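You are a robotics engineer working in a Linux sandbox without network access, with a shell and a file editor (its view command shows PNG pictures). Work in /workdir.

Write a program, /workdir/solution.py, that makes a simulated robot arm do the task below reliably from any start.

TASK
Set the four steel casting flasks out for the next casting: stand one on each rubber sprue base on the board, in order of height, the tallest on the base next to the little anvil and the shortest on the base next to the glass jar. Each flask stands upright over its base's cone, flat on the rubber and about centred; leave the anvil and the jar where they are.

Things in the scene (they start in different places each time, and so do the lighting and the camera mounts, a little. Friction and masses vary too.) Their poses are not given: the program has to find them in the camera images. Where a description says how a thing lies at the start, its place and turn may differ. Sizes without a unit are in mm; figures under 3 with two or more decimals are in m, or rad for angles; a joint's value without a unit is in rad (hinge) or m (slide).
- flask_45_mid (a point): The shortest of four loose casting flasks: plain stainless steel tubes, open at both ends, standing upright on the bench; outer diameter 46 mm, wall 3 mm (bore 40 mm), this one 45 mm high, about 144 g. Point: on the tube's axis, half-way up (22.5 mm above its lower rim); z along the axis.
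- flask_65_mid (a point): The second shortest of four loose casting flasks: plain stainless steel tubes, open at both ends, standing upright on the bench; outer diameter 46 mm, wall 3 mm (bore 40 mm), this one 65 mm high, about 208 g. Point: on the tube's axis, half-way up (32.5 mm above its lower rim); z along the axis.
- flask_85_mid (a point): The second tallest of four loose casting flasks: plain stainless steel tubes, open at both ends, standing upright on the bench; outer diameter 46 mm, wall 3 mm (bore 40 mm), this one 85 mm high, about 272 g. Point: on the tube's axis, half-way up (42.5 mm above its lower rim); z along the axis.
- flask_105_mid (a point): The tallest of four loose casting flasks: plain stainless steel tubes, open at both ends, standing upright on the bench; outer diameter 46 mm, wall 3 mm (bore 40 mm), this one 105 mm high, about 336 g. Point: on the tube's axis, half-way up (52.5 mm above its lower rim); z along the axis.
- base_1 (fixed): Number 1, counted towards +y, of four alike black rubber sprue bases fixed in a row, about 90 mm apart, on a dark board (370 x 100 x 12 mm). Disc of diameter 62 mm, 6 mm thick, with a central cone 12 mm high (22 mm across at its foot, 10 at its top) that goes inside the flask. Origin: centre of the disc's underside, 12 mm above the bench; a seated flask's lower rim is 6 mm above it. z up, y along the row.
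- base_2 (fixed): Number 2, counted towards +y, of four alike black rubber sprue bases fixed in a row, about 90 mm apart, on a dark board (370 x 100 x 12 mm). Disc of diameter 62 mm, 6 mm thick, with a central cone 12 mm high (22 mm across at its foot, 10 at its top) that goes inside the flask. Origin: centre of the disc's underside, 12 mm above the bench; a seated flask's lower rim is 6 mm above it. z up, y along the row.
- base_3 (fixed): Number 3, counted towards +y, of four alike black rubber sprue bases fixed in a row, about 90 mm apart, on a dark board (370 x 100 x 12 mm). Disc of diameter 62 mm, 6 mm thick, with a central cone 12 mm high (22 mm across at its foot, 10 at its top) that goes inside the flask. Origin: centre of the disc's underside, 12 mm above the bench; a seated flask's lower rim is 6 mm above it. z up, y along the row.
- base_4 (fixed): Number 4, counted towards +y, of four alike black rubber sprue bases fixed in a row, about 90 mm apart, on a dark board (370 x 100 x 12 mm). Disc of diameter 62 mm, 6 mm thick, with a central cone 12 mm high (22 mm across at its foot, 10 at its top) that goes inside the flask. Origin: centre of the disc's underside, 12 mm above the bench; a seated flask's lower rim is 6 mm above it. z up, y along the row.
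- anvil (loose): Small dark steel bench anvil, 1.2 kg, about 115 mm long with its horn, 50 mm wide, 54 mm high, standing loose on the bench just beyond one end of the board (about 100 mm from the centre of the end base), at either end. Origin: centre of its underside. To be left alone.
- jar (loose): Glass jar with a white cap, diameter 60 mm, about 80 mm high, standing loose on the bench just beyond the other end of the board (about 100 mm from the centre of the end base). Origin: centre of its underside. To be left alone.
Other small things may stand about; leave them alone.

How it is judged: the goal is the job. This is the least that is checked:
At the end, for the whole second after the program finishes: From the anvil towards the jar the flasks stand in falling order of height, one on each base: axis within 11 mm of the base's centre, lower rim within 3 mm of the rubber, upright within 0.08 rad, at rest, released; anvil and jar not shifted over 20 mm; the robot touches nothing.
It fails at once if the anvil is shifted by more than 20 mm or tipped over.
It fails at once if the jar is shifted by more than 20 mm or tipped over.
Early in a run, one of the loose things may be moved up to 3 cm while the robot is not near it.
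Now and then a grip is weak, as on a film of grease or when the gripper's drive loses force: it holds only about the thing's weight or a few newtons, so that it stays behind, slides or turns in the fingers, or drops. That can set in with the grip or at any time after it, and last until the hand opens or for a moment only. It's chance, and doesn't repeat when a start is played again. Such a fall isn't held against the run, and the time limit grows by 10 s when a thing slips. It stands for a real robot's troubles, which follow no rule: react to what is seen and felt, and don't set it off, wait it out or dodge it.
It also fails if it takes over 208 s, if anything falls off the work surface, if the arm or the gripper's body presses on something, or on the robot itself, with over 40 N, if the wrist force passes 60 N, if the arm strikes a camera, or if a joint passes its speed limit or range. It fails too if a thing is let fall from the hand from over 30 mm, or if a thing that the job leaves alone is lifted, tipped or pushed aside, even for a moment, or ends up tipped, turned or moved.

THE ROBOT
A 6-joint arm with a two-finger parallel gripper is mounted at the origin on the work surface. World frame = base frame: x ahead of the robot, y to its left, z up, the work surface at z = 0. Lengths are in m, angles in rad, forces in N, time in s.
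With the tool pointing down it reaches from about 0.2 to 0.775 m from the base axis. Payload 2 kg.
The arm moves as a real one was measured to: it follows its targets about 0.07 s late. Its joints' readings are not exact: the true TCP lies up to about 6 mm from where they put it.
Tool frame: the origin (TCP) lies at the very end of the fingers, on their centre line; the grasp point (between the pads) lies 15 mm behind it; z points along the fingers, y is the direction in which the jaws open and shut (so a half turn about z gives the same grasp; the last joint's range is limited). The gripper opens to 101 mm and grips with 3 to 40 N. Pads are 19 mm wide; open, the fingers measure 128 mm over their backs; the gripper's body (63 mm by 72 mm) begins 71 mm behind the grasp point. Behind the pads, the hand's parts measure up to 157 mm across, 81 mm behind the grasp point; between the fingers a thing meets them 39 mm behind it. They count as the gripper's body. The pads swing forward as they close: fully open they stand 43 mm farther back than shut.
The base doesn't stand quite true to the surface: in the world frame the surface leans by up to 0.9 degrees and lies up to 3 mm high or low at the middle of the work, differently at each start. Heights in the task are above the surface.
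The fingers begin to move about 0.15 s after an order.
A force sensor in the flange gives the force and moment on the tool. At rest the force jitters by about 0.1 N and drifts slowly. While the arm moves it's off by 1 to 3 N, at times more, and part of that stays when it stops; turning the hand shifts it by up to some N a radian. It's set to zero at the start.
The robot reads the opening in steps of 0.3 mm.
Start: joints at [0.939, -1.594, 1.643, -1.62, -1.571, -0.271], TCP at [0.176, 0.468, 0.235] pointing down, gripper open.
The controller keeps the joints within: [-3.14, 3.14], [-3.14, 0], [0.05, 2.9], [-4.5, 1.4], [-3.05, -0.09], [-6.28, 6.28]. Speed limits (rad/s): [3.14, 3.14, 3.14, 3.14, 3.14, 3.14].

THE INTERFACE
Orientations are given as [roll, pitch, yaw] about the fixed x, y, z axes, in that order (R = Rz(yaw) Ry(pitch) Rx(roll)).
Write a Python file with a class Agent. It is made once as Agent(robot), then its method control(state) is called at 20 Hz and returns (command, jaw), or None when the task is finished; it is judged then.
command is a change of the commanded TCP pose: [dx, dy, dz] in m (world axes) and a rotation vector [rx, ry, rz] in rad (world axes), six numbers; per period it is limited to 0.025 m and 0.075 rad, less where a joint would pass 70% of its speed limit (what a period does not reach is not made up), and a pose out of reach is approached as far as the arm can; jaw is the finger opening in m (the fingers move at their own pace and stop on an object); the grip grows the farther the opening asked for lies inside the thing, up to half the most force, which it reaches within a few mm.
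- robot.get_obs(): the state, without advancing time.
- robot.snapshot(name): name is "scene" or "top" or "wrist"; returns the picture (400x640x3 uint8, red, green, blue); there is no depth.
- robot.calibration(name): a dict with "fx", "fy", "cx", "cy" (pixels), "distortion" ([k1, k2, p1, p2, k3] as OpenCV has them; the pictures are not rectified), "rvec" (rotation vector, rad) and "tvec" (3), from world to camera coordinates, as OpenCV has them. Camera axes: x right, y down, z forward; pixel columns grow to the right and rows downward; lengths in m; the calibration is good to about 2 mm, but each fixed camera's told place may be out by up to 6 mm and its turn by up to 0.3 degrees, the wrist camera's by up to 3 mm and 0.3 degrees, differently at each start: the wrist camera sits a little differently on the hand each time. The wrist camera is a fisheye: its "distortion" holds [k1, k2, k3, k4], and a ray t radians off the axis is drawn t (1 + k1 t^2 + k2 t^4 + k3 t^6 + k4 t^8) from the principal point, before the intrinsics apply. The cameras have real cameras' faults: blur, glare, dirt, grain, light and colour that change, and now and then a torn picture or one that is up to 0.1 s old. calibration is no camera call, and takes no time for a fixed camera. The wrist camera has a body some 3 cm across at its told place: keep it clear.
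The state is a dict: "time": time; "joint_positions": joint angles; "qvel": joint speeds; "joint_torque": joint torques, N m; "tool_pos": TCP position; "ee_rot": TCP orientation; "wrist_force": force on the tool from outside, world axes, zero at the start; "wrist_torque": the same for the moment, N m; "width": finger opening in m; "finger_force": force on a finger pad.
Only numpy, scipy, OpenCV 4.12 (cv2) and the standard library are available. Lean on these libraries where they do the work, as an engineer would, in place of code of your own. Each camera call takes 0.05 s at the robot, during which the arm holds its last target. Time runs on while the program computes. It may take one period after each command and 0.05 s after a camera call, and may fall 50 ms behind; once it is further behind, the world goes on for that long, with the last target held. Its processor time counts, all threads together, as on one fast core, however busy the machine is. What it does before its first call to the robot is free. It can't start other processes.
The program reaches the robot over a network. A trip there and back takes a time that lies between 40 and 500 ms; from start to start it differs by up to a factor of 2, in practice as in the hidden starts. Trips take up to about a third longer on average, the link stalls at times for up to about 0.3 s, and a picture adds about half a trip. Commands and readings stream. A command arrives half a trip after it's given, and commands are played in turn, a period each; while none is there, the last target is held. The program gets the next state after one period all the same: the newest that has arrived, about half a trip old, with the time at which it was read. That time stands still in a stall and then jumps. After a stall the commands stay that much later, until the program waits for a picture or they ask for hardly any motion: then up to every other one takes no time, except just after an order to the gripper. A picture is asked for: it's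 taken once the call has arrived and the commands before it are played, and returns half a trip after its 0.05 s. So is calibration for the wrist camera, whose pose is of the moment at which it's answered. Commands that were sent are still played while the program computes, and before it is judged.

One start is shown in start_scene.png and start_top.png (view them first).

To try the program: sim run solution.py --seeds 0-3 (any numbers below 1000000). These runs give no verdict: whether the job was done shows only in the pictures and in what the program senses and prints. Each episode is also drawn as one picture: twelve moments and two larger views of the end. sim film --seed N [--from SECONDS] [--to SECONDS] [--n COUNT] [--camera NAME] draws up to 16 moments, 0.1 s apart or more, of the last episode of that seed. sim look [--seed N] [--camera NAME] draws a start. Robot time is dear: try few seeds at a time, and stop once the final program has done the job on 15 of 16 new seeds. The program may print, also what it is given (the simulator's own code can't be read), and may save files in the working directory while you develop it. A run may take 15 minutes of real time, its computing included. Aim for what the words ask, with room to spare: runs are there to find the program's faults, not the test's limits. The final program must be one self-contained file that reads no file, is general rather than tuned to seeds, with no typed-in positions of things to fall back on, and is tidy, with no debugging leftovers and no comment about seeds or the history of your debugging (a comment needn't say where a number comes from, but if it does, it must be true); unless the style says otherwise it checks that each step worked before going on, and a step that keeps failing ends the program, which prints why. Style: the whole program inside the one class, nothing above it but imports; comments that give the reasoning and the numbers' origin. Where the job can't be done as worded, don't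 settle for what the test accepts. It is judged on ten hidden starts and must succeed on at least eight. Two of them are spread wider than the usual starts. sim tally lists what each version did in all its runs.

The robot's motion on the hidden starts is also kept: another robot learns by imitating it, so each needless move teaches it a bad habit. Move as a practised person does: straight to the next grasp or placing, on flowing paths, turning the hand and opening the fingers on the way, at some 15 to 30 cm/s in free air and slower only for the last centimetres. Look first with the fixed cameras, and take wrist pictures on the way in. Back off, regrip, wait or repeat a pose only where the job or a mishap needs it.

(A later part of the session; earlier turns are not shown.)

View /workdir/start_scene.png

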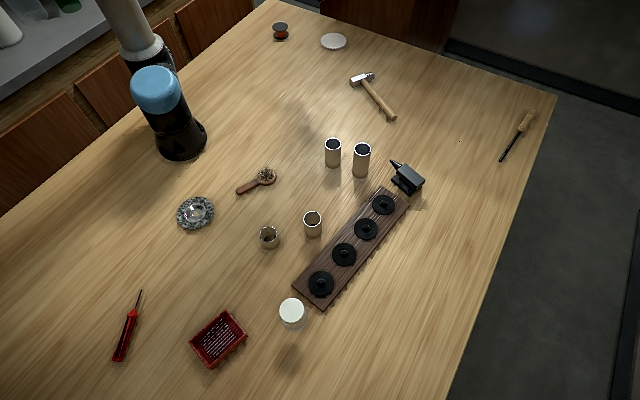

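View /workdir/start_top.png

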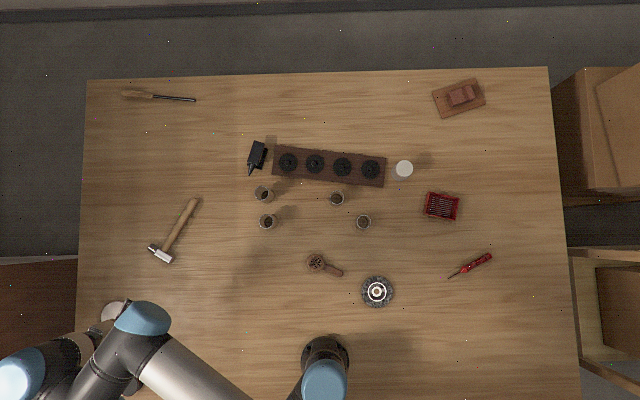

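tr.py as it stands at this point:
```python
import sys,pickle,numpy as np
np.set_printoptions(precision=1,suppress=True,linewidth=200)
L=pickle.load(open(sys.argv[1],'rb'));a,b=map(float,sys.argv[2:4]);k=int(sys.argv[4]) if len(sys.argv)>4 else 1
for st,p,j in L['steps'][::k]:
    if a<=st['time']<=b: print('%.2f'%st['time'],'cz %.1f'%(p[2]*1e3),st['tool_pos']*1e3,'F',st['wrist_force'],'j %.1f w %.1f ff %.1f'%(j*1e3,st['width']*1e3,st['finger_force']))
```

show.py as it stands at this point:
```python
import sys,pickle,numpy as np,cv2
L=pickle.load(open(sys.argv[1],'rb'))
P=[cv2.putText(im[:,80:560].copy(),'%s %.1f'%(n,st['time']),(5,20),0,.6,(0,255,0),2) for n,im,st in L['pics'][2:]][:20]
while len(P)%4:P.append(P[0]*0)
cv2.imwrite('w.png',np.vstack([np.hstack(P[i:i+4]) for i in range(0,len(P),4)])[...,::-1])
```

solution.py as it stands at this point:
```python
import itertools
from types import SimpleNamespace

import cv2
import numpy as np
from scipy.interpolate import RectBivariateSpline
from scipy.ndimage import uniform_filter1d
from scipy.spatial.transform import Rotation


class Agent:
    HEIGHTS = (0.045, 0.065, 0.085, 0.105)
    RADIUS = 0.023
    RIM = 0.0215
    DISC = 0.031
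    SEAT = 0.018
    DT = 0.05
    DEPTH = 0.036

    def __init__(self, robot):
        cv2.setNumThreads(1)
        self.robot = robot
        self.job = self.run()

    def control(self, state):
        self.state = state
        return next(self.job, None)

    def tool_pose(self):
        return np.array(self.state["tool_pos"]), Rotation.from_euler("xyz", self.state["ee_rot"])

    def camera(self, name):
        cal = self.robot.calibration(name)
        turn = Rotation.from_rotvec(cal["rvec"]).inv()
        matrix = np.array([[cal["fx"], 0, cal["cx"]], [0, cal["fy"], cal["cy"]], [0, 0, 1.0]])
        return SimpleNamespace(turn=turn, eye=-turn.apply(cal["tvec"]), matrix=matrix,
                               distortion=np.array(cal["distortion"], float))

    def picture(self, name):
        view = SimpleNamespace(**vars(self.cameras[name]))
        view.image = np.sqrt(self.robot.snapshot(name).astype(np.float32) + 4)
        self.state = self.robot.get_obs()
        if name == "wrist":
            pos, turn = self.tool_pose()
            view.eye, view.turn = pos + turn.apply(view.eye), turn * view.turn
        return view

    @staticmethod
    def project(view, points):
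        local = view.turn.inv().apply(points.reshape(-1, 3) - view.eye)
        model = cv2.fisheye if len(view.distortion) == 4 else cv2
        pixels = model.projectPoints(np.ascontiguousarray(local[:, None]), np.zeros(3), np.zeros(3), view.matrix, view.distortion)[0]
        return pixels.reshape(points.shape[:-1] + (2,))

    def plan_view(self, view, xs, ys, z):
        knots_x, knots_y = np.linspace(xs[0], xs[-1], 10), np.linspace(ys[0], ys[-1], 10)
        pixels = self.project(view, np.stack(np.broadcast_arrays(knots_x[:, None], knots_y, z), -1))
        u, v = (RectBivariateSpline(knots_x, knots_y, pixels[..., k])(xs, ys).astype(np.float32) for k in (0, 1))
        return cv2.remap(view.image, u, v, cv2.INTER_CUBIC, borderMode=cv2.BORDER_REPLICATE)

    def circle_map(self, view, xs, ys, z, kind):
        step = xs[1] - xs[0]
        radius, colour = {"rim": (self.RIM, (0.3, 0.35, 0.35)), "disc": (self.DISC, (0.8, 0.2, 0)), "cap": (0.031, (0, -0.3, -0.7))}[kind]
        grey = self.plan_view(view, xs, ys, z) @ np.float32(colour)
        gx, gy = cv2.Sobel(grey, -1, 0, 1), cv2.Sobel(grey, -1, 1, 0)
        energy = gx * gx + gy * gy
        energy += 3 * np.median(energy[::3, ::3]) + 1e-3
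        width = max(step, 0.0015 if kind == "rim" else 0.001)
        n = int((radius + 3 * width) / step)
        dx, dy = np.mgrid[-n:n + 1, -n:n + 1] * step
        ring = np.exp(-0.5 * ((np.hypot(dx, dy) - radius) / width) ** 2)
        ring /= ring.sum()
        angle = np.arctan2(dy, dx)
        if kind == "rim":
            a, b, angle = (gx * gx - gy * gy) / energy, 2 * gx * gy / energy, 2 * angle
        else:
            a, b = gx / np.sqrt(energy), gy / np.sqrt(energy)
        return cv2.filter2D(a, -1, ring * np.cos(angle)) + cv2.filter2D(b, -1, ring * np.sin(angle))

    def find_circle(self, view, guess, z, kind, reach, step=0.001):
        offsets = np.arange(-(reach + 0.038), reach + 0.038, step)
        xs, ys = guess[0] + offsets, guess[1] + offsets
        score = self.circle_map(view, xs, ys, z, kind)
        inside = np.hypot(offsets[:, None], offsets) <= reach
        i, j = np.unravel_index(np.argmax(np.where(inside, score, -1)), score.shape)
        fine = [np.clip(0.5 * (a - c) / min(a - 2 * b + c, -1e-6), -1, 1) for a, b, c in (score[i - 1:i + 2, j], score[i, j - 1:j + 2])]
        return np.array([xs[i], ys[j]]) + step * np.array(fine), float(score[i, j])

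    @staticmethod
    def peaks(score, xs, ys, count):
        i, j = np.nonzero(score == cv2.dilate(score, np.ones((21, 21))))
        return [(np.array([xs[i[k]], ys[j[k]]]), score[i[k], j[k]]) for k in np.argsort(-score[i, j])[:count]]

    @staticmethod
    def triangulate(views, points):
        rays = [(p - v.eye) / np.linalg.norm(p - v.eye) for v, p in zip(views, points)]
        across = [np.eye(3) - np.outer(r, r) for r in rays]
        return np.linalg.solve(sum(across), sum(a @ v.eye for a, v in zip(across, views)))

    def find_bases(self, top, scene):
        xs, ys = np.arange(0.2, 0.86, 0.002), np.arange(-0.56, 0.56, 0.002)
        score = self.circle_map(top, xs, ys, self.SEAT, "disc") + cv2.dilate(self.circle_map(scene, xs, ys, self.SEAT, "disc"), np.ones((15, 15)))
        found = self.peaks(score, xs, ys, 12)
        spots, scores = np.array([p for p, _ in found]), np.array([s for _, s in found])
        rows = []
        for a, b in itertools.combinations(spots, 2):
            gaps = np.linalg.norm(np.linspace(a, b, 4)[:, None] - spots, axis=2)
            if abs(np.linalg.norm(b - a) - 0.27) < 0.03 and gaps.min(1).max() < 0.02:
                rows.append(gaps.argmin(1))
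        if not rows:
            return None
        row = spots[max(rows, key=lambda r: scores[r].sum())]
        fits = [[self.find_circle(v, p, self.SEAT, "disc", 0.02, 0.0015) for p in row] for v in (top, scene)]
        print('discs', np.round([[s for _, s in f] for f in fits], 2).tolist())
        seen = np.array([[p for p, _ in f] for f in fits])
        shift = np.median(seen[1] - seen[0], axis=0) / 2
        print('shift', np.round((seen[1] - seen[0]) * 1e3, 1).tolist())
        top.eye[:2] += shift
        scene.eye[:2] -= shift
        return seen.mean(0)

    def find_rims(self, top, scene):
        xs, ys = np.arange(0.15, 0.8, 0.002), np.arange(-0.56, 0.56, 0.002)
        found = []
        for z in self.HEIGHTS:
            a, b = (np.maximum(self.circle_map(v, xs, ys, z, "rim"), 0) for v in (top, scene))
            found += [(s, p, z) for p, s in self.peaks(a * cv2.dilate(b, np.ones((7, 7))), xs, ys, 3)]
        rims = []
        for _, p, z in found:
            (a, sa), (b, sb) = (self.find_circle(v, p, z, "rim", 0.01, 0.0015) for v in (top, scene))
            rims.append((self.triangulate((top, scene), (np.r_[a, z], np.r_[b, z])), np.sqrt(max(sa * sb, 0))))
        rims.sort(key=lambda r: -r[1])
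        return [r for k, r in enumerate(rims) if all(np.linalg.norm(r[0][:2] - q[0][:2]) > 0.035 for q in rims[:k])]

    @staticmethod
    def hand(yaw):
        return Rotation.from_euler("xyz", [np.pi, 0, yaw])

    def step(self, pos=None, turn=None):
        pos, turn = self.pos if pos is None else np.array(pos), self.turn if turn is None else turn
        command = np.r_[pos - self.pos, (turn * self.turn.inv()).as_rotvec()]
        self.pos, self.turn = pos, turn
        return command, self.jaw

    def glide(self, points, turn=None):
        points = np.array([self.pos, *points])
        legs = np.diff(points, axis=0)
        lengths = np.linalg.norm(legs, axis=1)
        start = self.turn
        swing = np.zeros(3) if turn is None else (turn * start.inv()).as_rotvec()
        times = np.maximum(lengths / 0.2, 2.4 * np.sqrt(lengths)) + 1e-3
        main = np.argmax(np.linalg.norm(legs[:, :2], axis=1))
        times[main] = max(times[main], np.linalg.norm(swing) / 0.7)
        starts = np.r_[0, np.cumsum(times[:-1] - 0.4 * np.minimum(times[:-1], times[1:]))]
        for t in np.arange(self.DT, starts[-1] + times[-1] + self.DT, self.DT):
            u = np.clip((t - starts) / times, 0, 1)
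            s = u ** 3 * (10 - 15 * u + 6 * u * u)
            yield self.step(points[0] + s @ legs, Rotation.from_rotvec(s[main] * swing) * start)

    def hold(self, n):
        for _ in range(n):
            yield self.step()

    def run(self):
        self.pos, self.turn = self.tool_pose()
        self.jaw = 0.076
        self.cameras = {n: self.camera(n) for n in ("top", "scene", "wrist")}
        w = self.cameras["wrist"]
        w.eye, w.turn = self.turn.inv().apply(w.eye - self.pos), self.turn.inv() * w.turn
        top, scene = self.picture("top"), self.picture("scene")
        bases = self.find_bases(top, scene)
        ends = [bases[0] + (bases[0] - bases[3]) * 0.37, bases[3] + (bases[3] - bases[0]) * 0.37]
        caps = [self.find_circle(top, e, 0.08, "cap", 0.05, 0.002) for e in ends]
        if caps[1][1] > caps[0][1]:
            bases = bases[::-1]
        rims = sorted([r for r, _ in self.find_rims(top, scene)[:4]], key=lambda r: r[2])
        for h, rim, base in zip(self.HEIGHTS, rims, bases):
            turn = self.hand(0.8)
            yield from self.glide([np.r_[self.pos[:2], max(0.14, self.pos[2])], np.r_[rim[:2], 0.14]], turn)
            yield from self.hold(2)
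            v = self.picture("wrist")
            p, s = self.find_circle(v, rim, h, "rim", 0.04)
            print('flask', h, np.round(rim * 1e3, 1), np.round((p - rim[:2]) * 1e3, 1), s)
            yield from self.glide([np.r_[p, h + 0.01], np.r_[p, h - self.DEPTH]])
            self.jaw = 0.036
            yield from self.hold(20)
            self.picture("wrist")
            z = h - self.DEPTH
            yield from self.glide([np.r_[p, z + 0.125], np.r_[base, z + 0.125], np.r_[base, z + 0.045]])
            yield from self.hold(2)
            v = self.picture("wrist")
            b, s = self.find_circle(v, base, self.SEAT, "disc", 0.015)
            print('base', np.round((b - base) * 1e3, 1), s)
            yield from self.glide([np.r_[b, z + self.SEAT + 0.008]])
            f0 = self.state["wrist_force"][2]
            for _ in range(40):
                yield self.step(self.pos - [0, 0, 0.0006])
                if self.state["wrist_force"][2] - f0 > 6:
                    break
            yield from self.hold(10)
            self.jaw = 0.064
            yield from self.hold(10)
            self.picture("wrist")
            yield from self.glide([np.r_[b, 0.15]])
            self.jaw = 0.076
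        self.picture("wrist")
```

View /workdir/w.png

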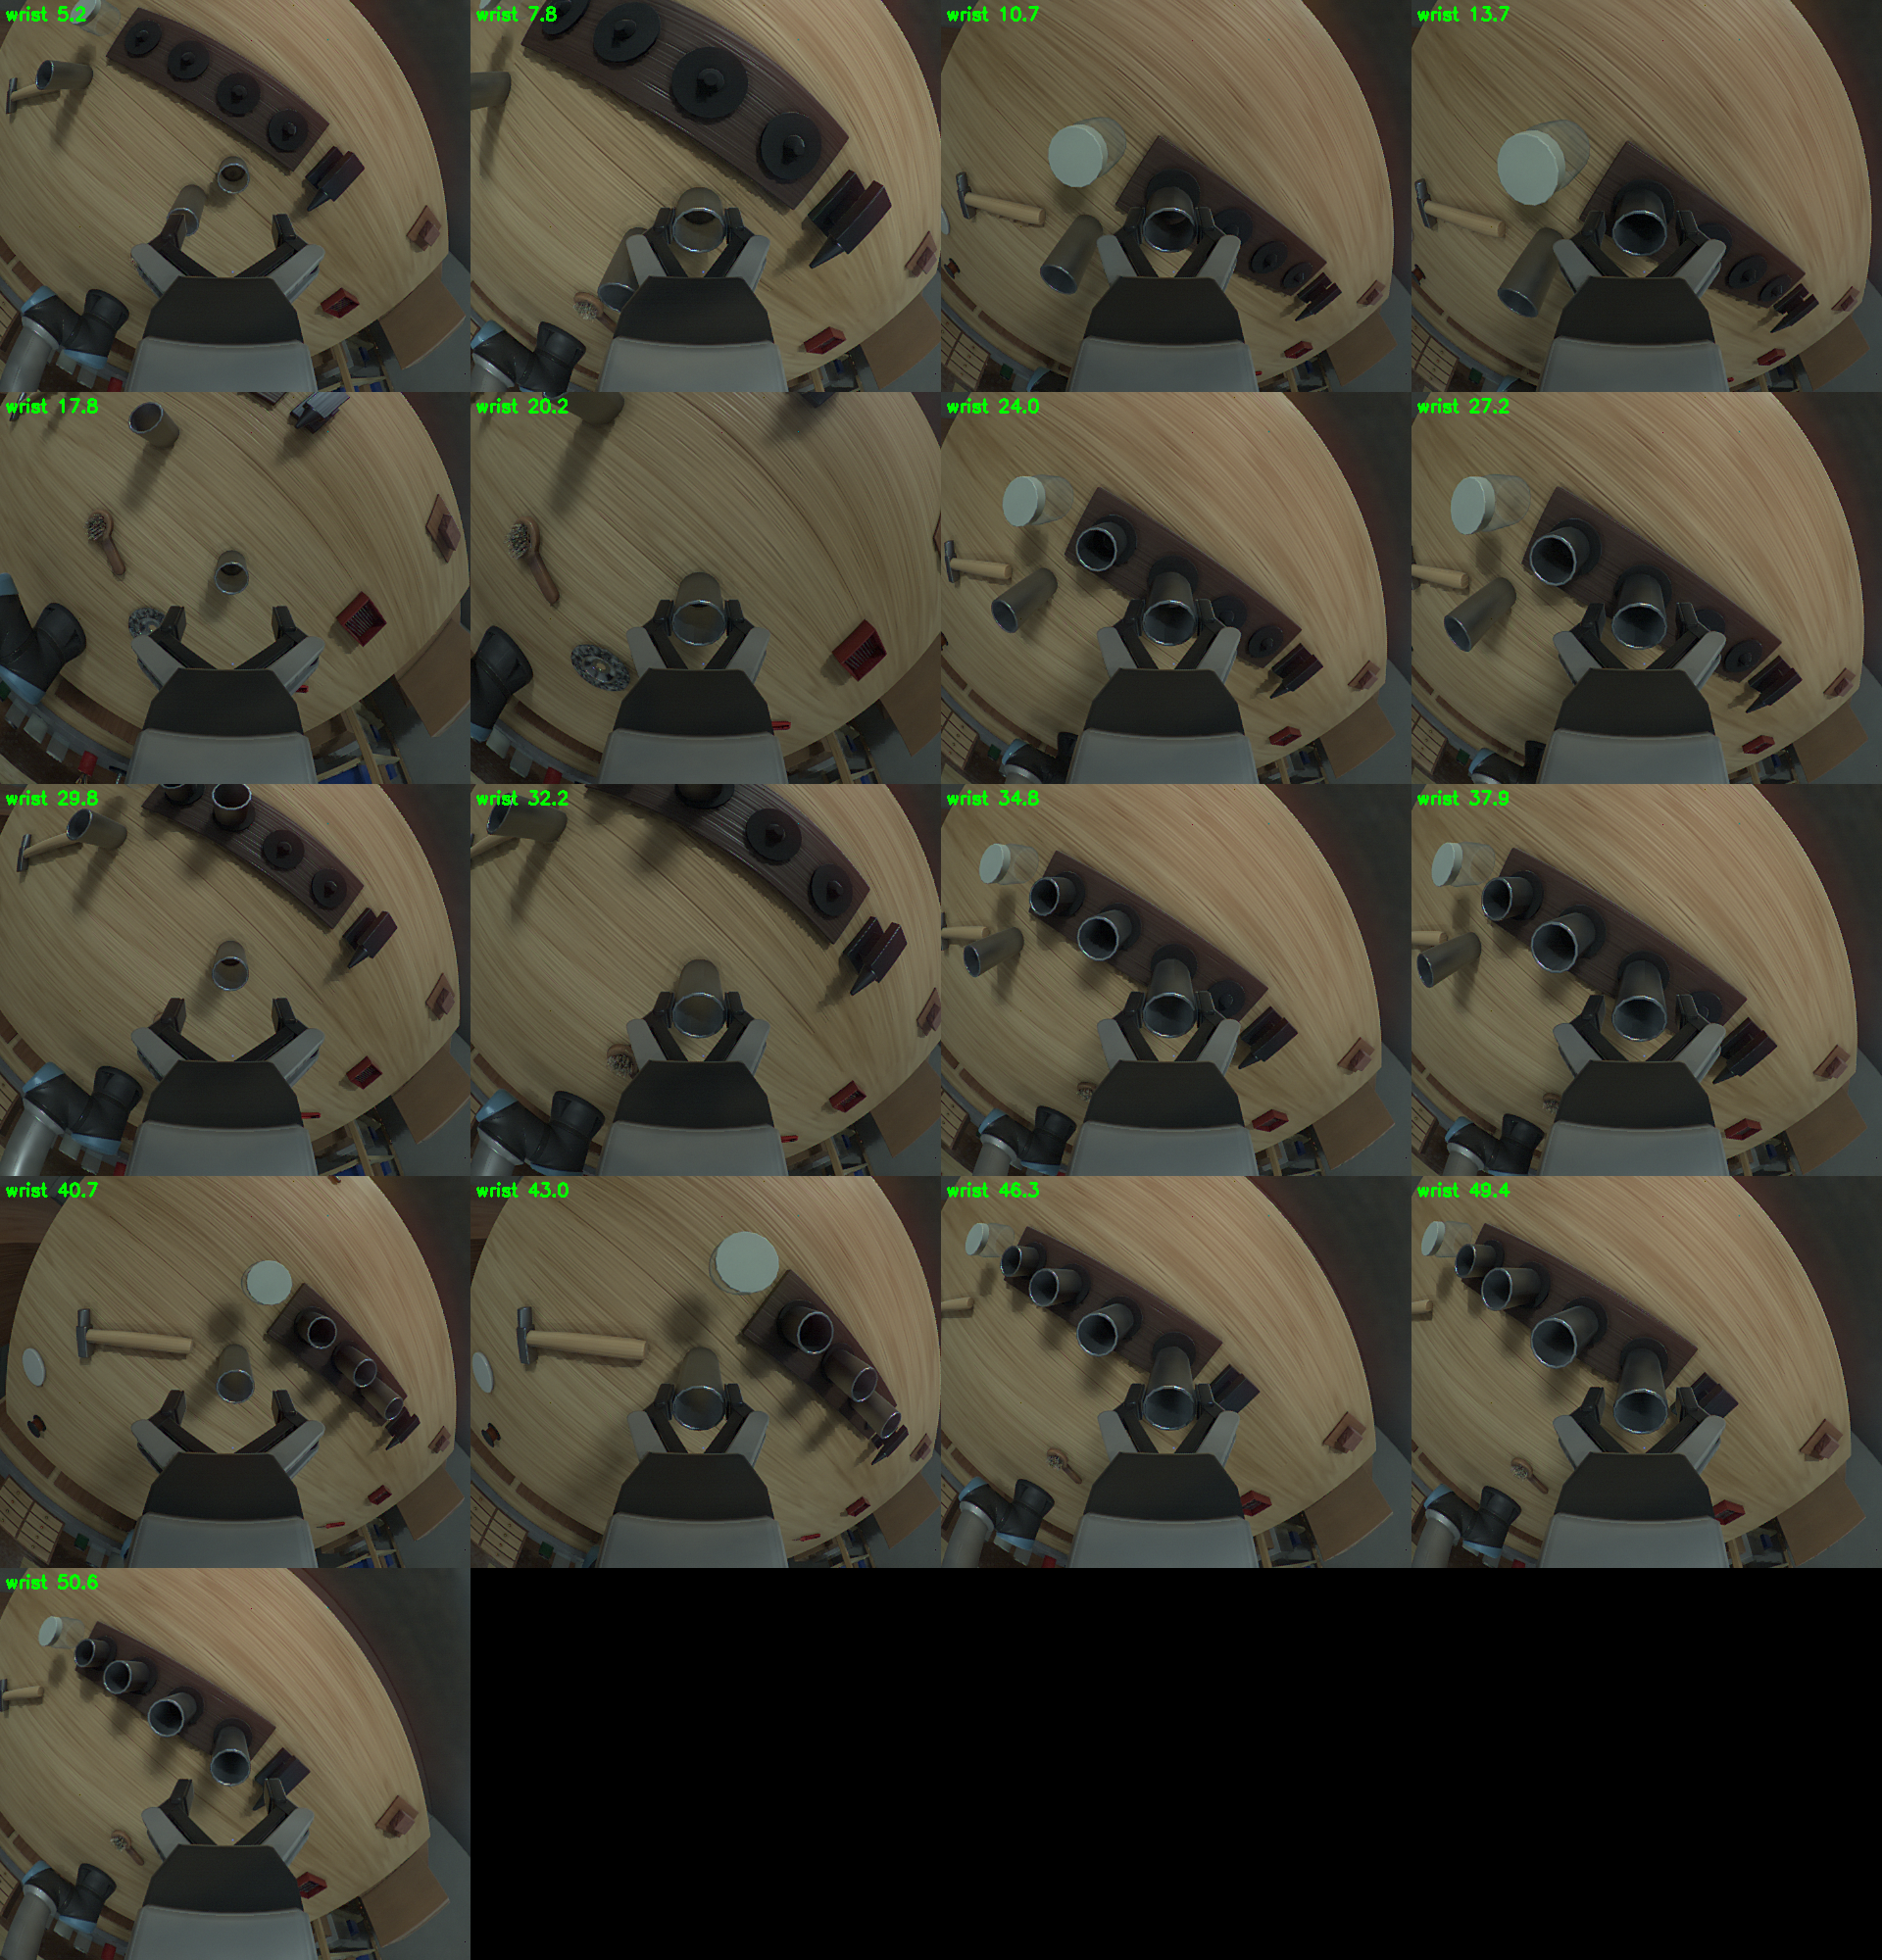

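```bash
cd /workdir; sed 's/^            yield from self.glide(\[np.r_\[b, z + self.SEAT + 0.008\]\])/            self.jaw = self.state["width"] - {0.045:0.0005,0.065:0.001,0.085:0.0015,0.105:0.0025}[h]\n&/' solution.py | cat - harness.txt > dev.py; sim run dev.py --seeds 4 | tee o.txt; python3 tr.py $(grep -o 'data/r.*' o.txt) 0 99 4 | awk '/j 4[3-5]/' 
cat > off.py <<'E'
import pickle,glob,numpy as np,cv2,importlib,time
import solution
np.set_printoptions(precision=1,suppress=True,linewidth=200)
class R:
    def calibration(s,n): return s.cal[n]
    def snapshot(s,n): return s.im
    def get_obs(s): return s.st
def make(f):
    L=pickle.load(open(f,'rb'));r=R()
    if 'pics' not in L:
        L=dict(cal={n:L[n+'_cal'] for n in('top','scene','wrist')},pics=[(n,L[n][k],L['st']) for k in (0,1) for n in('top','scene')],steps=[(L['st'],)])
    r.cal=L['cal'];a=solution.Agent(r);a.state=L['pics'][0][2];a.pos,a.turn=a.tool_pose()
    a.cameras={n:a.camera(n) for n in r.cal};w=a.cameras['wrist'];w.eye,w.turn=a.turn.inv().apply(w.eye-a.pos),a.turn.inv()*w.turn
    def pic(i):
        n,r.im,r.st=L['pics'][i];return a.picture(n)
    return a,pic,L
E
cat > t1.py <<'E'
from off import *
for f in sorted(glob.glob('data/p_*'))+['data/r_214800121.pkl']:
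    a,pic,L=make(f);t,s=pic(0),pic(1)
    print('noise',[round(float(np.median(np.abs(cv2.Laplacian(v.image.mean(2),-1)))),2) for v in (t,s)])
    a.find_bases(t,s);print(*['%s %.2f'%(r*1e3,q) for r,q in a.find_rims(t,s)[:6]])
E
python3 t1.py | grep -v shift; python3 show.py data/r_214800121.pkl
```

View /workdir/w.png

```text
seed 4: ran (53.15 s, 0.3 s of it while the program computed)
  peaks (forces smoothed over 0.04 s; joint_speed as a share of its limit): {'wrist_N': 40.88, 'joint_speed': 0.35}
  printed:
    discs [[0.8, 0.8, 0.78, 0.68], [0.7, 0.73, 0.68, 0.68]]
    shift [[2.7, 0.8], [1.8, 1.7], [1.9, 3.3], [1.4, 5.0]]
    flask 0.045 [547.5  -1.   50.8] [4.9 1.7] 0.6435359120368958
    base [7.4 1.4] 0.4505997598171234
    flask 0.065 [437.4  83.8  71.2] [4.2 1.3] 0.6526895761489868
    base [6.5 0.6] 0.6564362049102783
    flask 0.085 [ 399.3 -163.6   86.7] [ 5.2 -0.8] 0.6381639838218689
    base [5.4 0.2] 0.7516914010047913
    flask 0.105 [560.1 230.3 112.4] [-3.8 19.4] 0.5222306251525879
    base [5.2 0.1] 0.5414698123931885
    LOG data/r_215520572.pkl
seed 4 drawn, picture: /workdir/pics/film_17_4.png
1 run
9.83 cz 53.5 [698.7  71.6  81.2] F [ 0.5  1.9 -1.6] j 44.2 w 44.7 ff 19.7
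10.57 cz 37.5 [698.6  71.6  53.8] F [-0.6  2.5 -0.8] j 44.2 w 44.7 ff 19.6
10.78 cz 33.8 [698.7  71.6  53.7] F [-0.8  2.1 -0.7] j 44.2 w 44.7 ff 19.6
10.96 cz 31.4 [703.1  72.4  42.9] F [ 0.7  2.1 -0.9] j 44.2 w 44.7 ff 17.5
11.16 cz 29.0 [705.9  73.   34.1] F [-0.3  2.2 -0.6] j 44.2 w 44.7 ff 17.5
11.38 cz 26.6 [706.   73.   31.7] F [-1.   2.9 -0.3] j 44.2 w 44.7 ff 17.5
11.58 cz 24.2 [706.   73.   29.3] F [-0.4  2.3 -1.1] j 44.2 w 44.7 ff 17.5
11.78 cz 21.8 [706.  73.  27.] F [ 0.5  2.4 -1.2] j 44.2 w 44.7 ff 17.5
11.98 cz 20.0 [706.1  73.   25. ] F [-4.3  2.4  9.5] j 44.2 w 44.7 ff 16.8
12.18 cz 20.0 [706.3  73.1  24.4] F [-15.3   3.   30.4] j 44.2 w 44.7 ff 15.2
12.38 cz 20.0 [706.7  73.5  22.6] F [-10.4   5.7  27.9] j 44.2 w 44.7 ff 14.4
47.67 cz 111.0 [ 650.5 -196.3  113.5] F [-0.8  1.5 -3.2] j 43.4 w 45.9 ff 20.5
47.87 cz 95.2 [ 650.5 -196.3  113.5] F [-0.8  1.6 -3.3] j 43.4 w 45.9 ff 20.5
48.07 cz 93.2 [ 650.9 -196.2  112.8] F [-0.8  1.9 -2.4] j 43.4 w 45.9 ff 20.6
48.27 cz 90.8 [ 654.8 -196.1   97.4] F [-0.1  2.  -4.3] j 43.4 w 45.9 ff 20.5
48.47 cz 88.4 [ 655.7 -196.1   93.3] F [ 1.   2.4 -3.3] j 43.4 w 45.9 ff 20.6
48.67 cz 86.0 [ 655.7 -196.1   91. ] F [ 0.2  2.4 -3.3] j 43.4 w 45.9 ff 20.6
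48.88 cz 83.6 [ 655.7 -196.1   88.5] F [ 0.5  2.3 -3.3] j 43.4 w 45.9 ff 20.6
49.07 cz 83.0 [ 655.9 -196.3   87.2] F [-5.2  4.1 13.7] j 43.4 w 45.9 ff 22.2
49.24 cz 83.0 [ 656.3 -196.3   86.7] F [-10.9   7.7  31.9] j 43.4 w 45.9 ff 24.1
noise [0.28, 1.82]
discs [[0.67, 0.7, 0.71, 0.65], [0.31, 0.28, 0.47, 0.36]]
[550.5 252.7  66.9] 0.48 [458.7 -89.7  88.7] 0.47 [ 421.9 -343.5   43.7] 0.42 [680.3 276.7  96.5] 0.41 [465.6  23.2 102.9] 0.39 [ 217.2 -167.4   34.8] 0.31
noise [0.33, 0.43]
discs [[0.7, 0.69, 0.64, 0.66], [0.7, 0.67, 0.69, 0.64]]
[485.7  30.8  90.5] 0.62 [ 405.8 -187.7   67.4] 0.61 [564.8  16.4  47.1] 0.55 [513.7 331.5 110. ] 0.55 [613.9 369.1  85.1] 0.45
noise [0.37, 0.36]
discs [[0.76, 0.72, 0.76, 0.7], [0.75, 0.71, 0.79, 0.74]]
[518.6 119.6 102.2] 0.67 [ 567.4 -263.4   84.1] 0.61 [369.2 335.3  59.4] 0.61 [538.1 -41.6  44.1] 0.57 [ 670.2 -296.6   95.7] 0.41
noise [0.27, 1.5]
discs [[0.69, 0.67, 0.8, 0.71], [0.43, 0.35, 0.5, 0.44]]
[429.9 105.3  49.1] 0.57 [ 499.7 -174.5  101.1] 0.57 [514.6 -78.2  68. ] 0.54 [566.1 183.   91.1] 0.52 [675.4 257.5  96.8] 0.42
noise [0.76, 0.35]
discs [[0.61, 0.62, 0.65, 0.6], [0.7, 0.8, 0.71, 0.68]]
[376.9 270.4  90.1] 0.64 [ 418.3 -100.8   37.6] 0.58 [464.2 207.2  66.8] 0.57 [ 420.8 -286.6  102.5] 0.52 [ 615.1 -231.7   92.6] 0.41
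noise [0.31, 0.35]
discs [[0.79, 0.8, 0.77, 0.64], [0.7, 0.74, 0.69, 0.68]]
[560.2 230.1 112.8] 0.66 [547.2  -1.   51.2] 0.63 [437.7  83.5  72. ] 0.62 [ 399.3 -163.6   87. ] 0.59 [720.8 173.2  91.6] 0.45
noise [0.3, 0.35]
discs [[0.79, 0.77, 0.78, 0.74], [0.75, 0.78, 0.73, 0.67]]
[561.4  18.5  82.3] 0.55 [555.  232.6 104. ] 0.54 [432.5 -15.5  60.5] 0.51 [693.3 232.5  90.1] 0.49 [ 457.8 -195.4   40.9] 0.46 [ 210.9 -176.    27.3] 0.31
noise [0.95, 0.97]
discs [[0.6, 0.57, 0.55, 0.6], [0.66, 0.65, 0.7, 0.62]]
[501.3  -7.3  50.1] 0.52 [ 454.2 -121.1   88.3] 0.51 [549.9 115.2  68.5] 0.48 [455.9 192.9 105.3] 0.48 [686.2 237.5  87.8] 0.35 [ 203.9 -172.    19.9] 0.32
noise [1.02, 0.48]
discs [[0.38, 0.43, 0.43, 0.41], [0.57, 0.65, 0.66, 0.51]]
[478.3 114.5  52.1] 0.62 [359.5 333.1 114. ] 0.61 [ 487.9 -250.4   68.2] 0.59 [502.9 -99.3  86.8] 0.51 [571.2 261.1  92.4] 0.43 [ 220.9 -167.1   35.7] 0.24
noise [0.41, 0.36]
discs [[0.81, 0.8, 0.85, 0.78], [0.82, 0.86, 0.88, 0.83]]
[ 463.4 -247.4   47. ] 0.48 [ 429.6 -111.   110.7] 0.47 [493.5  17.5  51.8] 0.41 [380.5 223.4 104.9] 0.41 [599.9 377.3  87.7] 0.40 [ 222.2 -174.    35.1] 0.34
noise [0.36, 0.45]
discs [[0.79, 0.77, 0.76, 0.71], [0.7, 0.77, 0.69, 0.61]]
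[525.1 200.8  55.6] 0.63 [491.   74.9 108.7] 0.55 [ 540.5 -352.5   86. ] 0.55 [433.6 -26.9  71.4] 0.54 [680.3 191.1  94. ] 0.48 [ 206.4 -166.3   21.5] 0.36
noise [0.21, 0.38]
discs [[0.75, 0.77, 0.78, 0.67], [0.79, 0.76, 0.82, 0.72]]
[403.6 272.2  81.7] 0.67 [ 360.9 -348.1  104.7] 0.63 [508.   32.7  42.6] 0.60 [ 391.4 -207.    63.8] 0.58 [658.9 133.1  89.8] 0.42 [ 203.8 -168.1   14.7] 0.27
noise [0.28, 1.79]
discs [[0.67, 0.72, 0.72, 0.66], [0.29, 0.23, 0.44, 0.31]]
[550.8 251.8  68.9] 0.45 [454.7 -82.1  75.3] 0.44 [ 423.2 -341.6   47.4] 0.43 [680.  275.6  94.7] 0.40 [465.9  21.8 105.8] 0.38 [ 217.9 -168.5   38.1] 0.28
```

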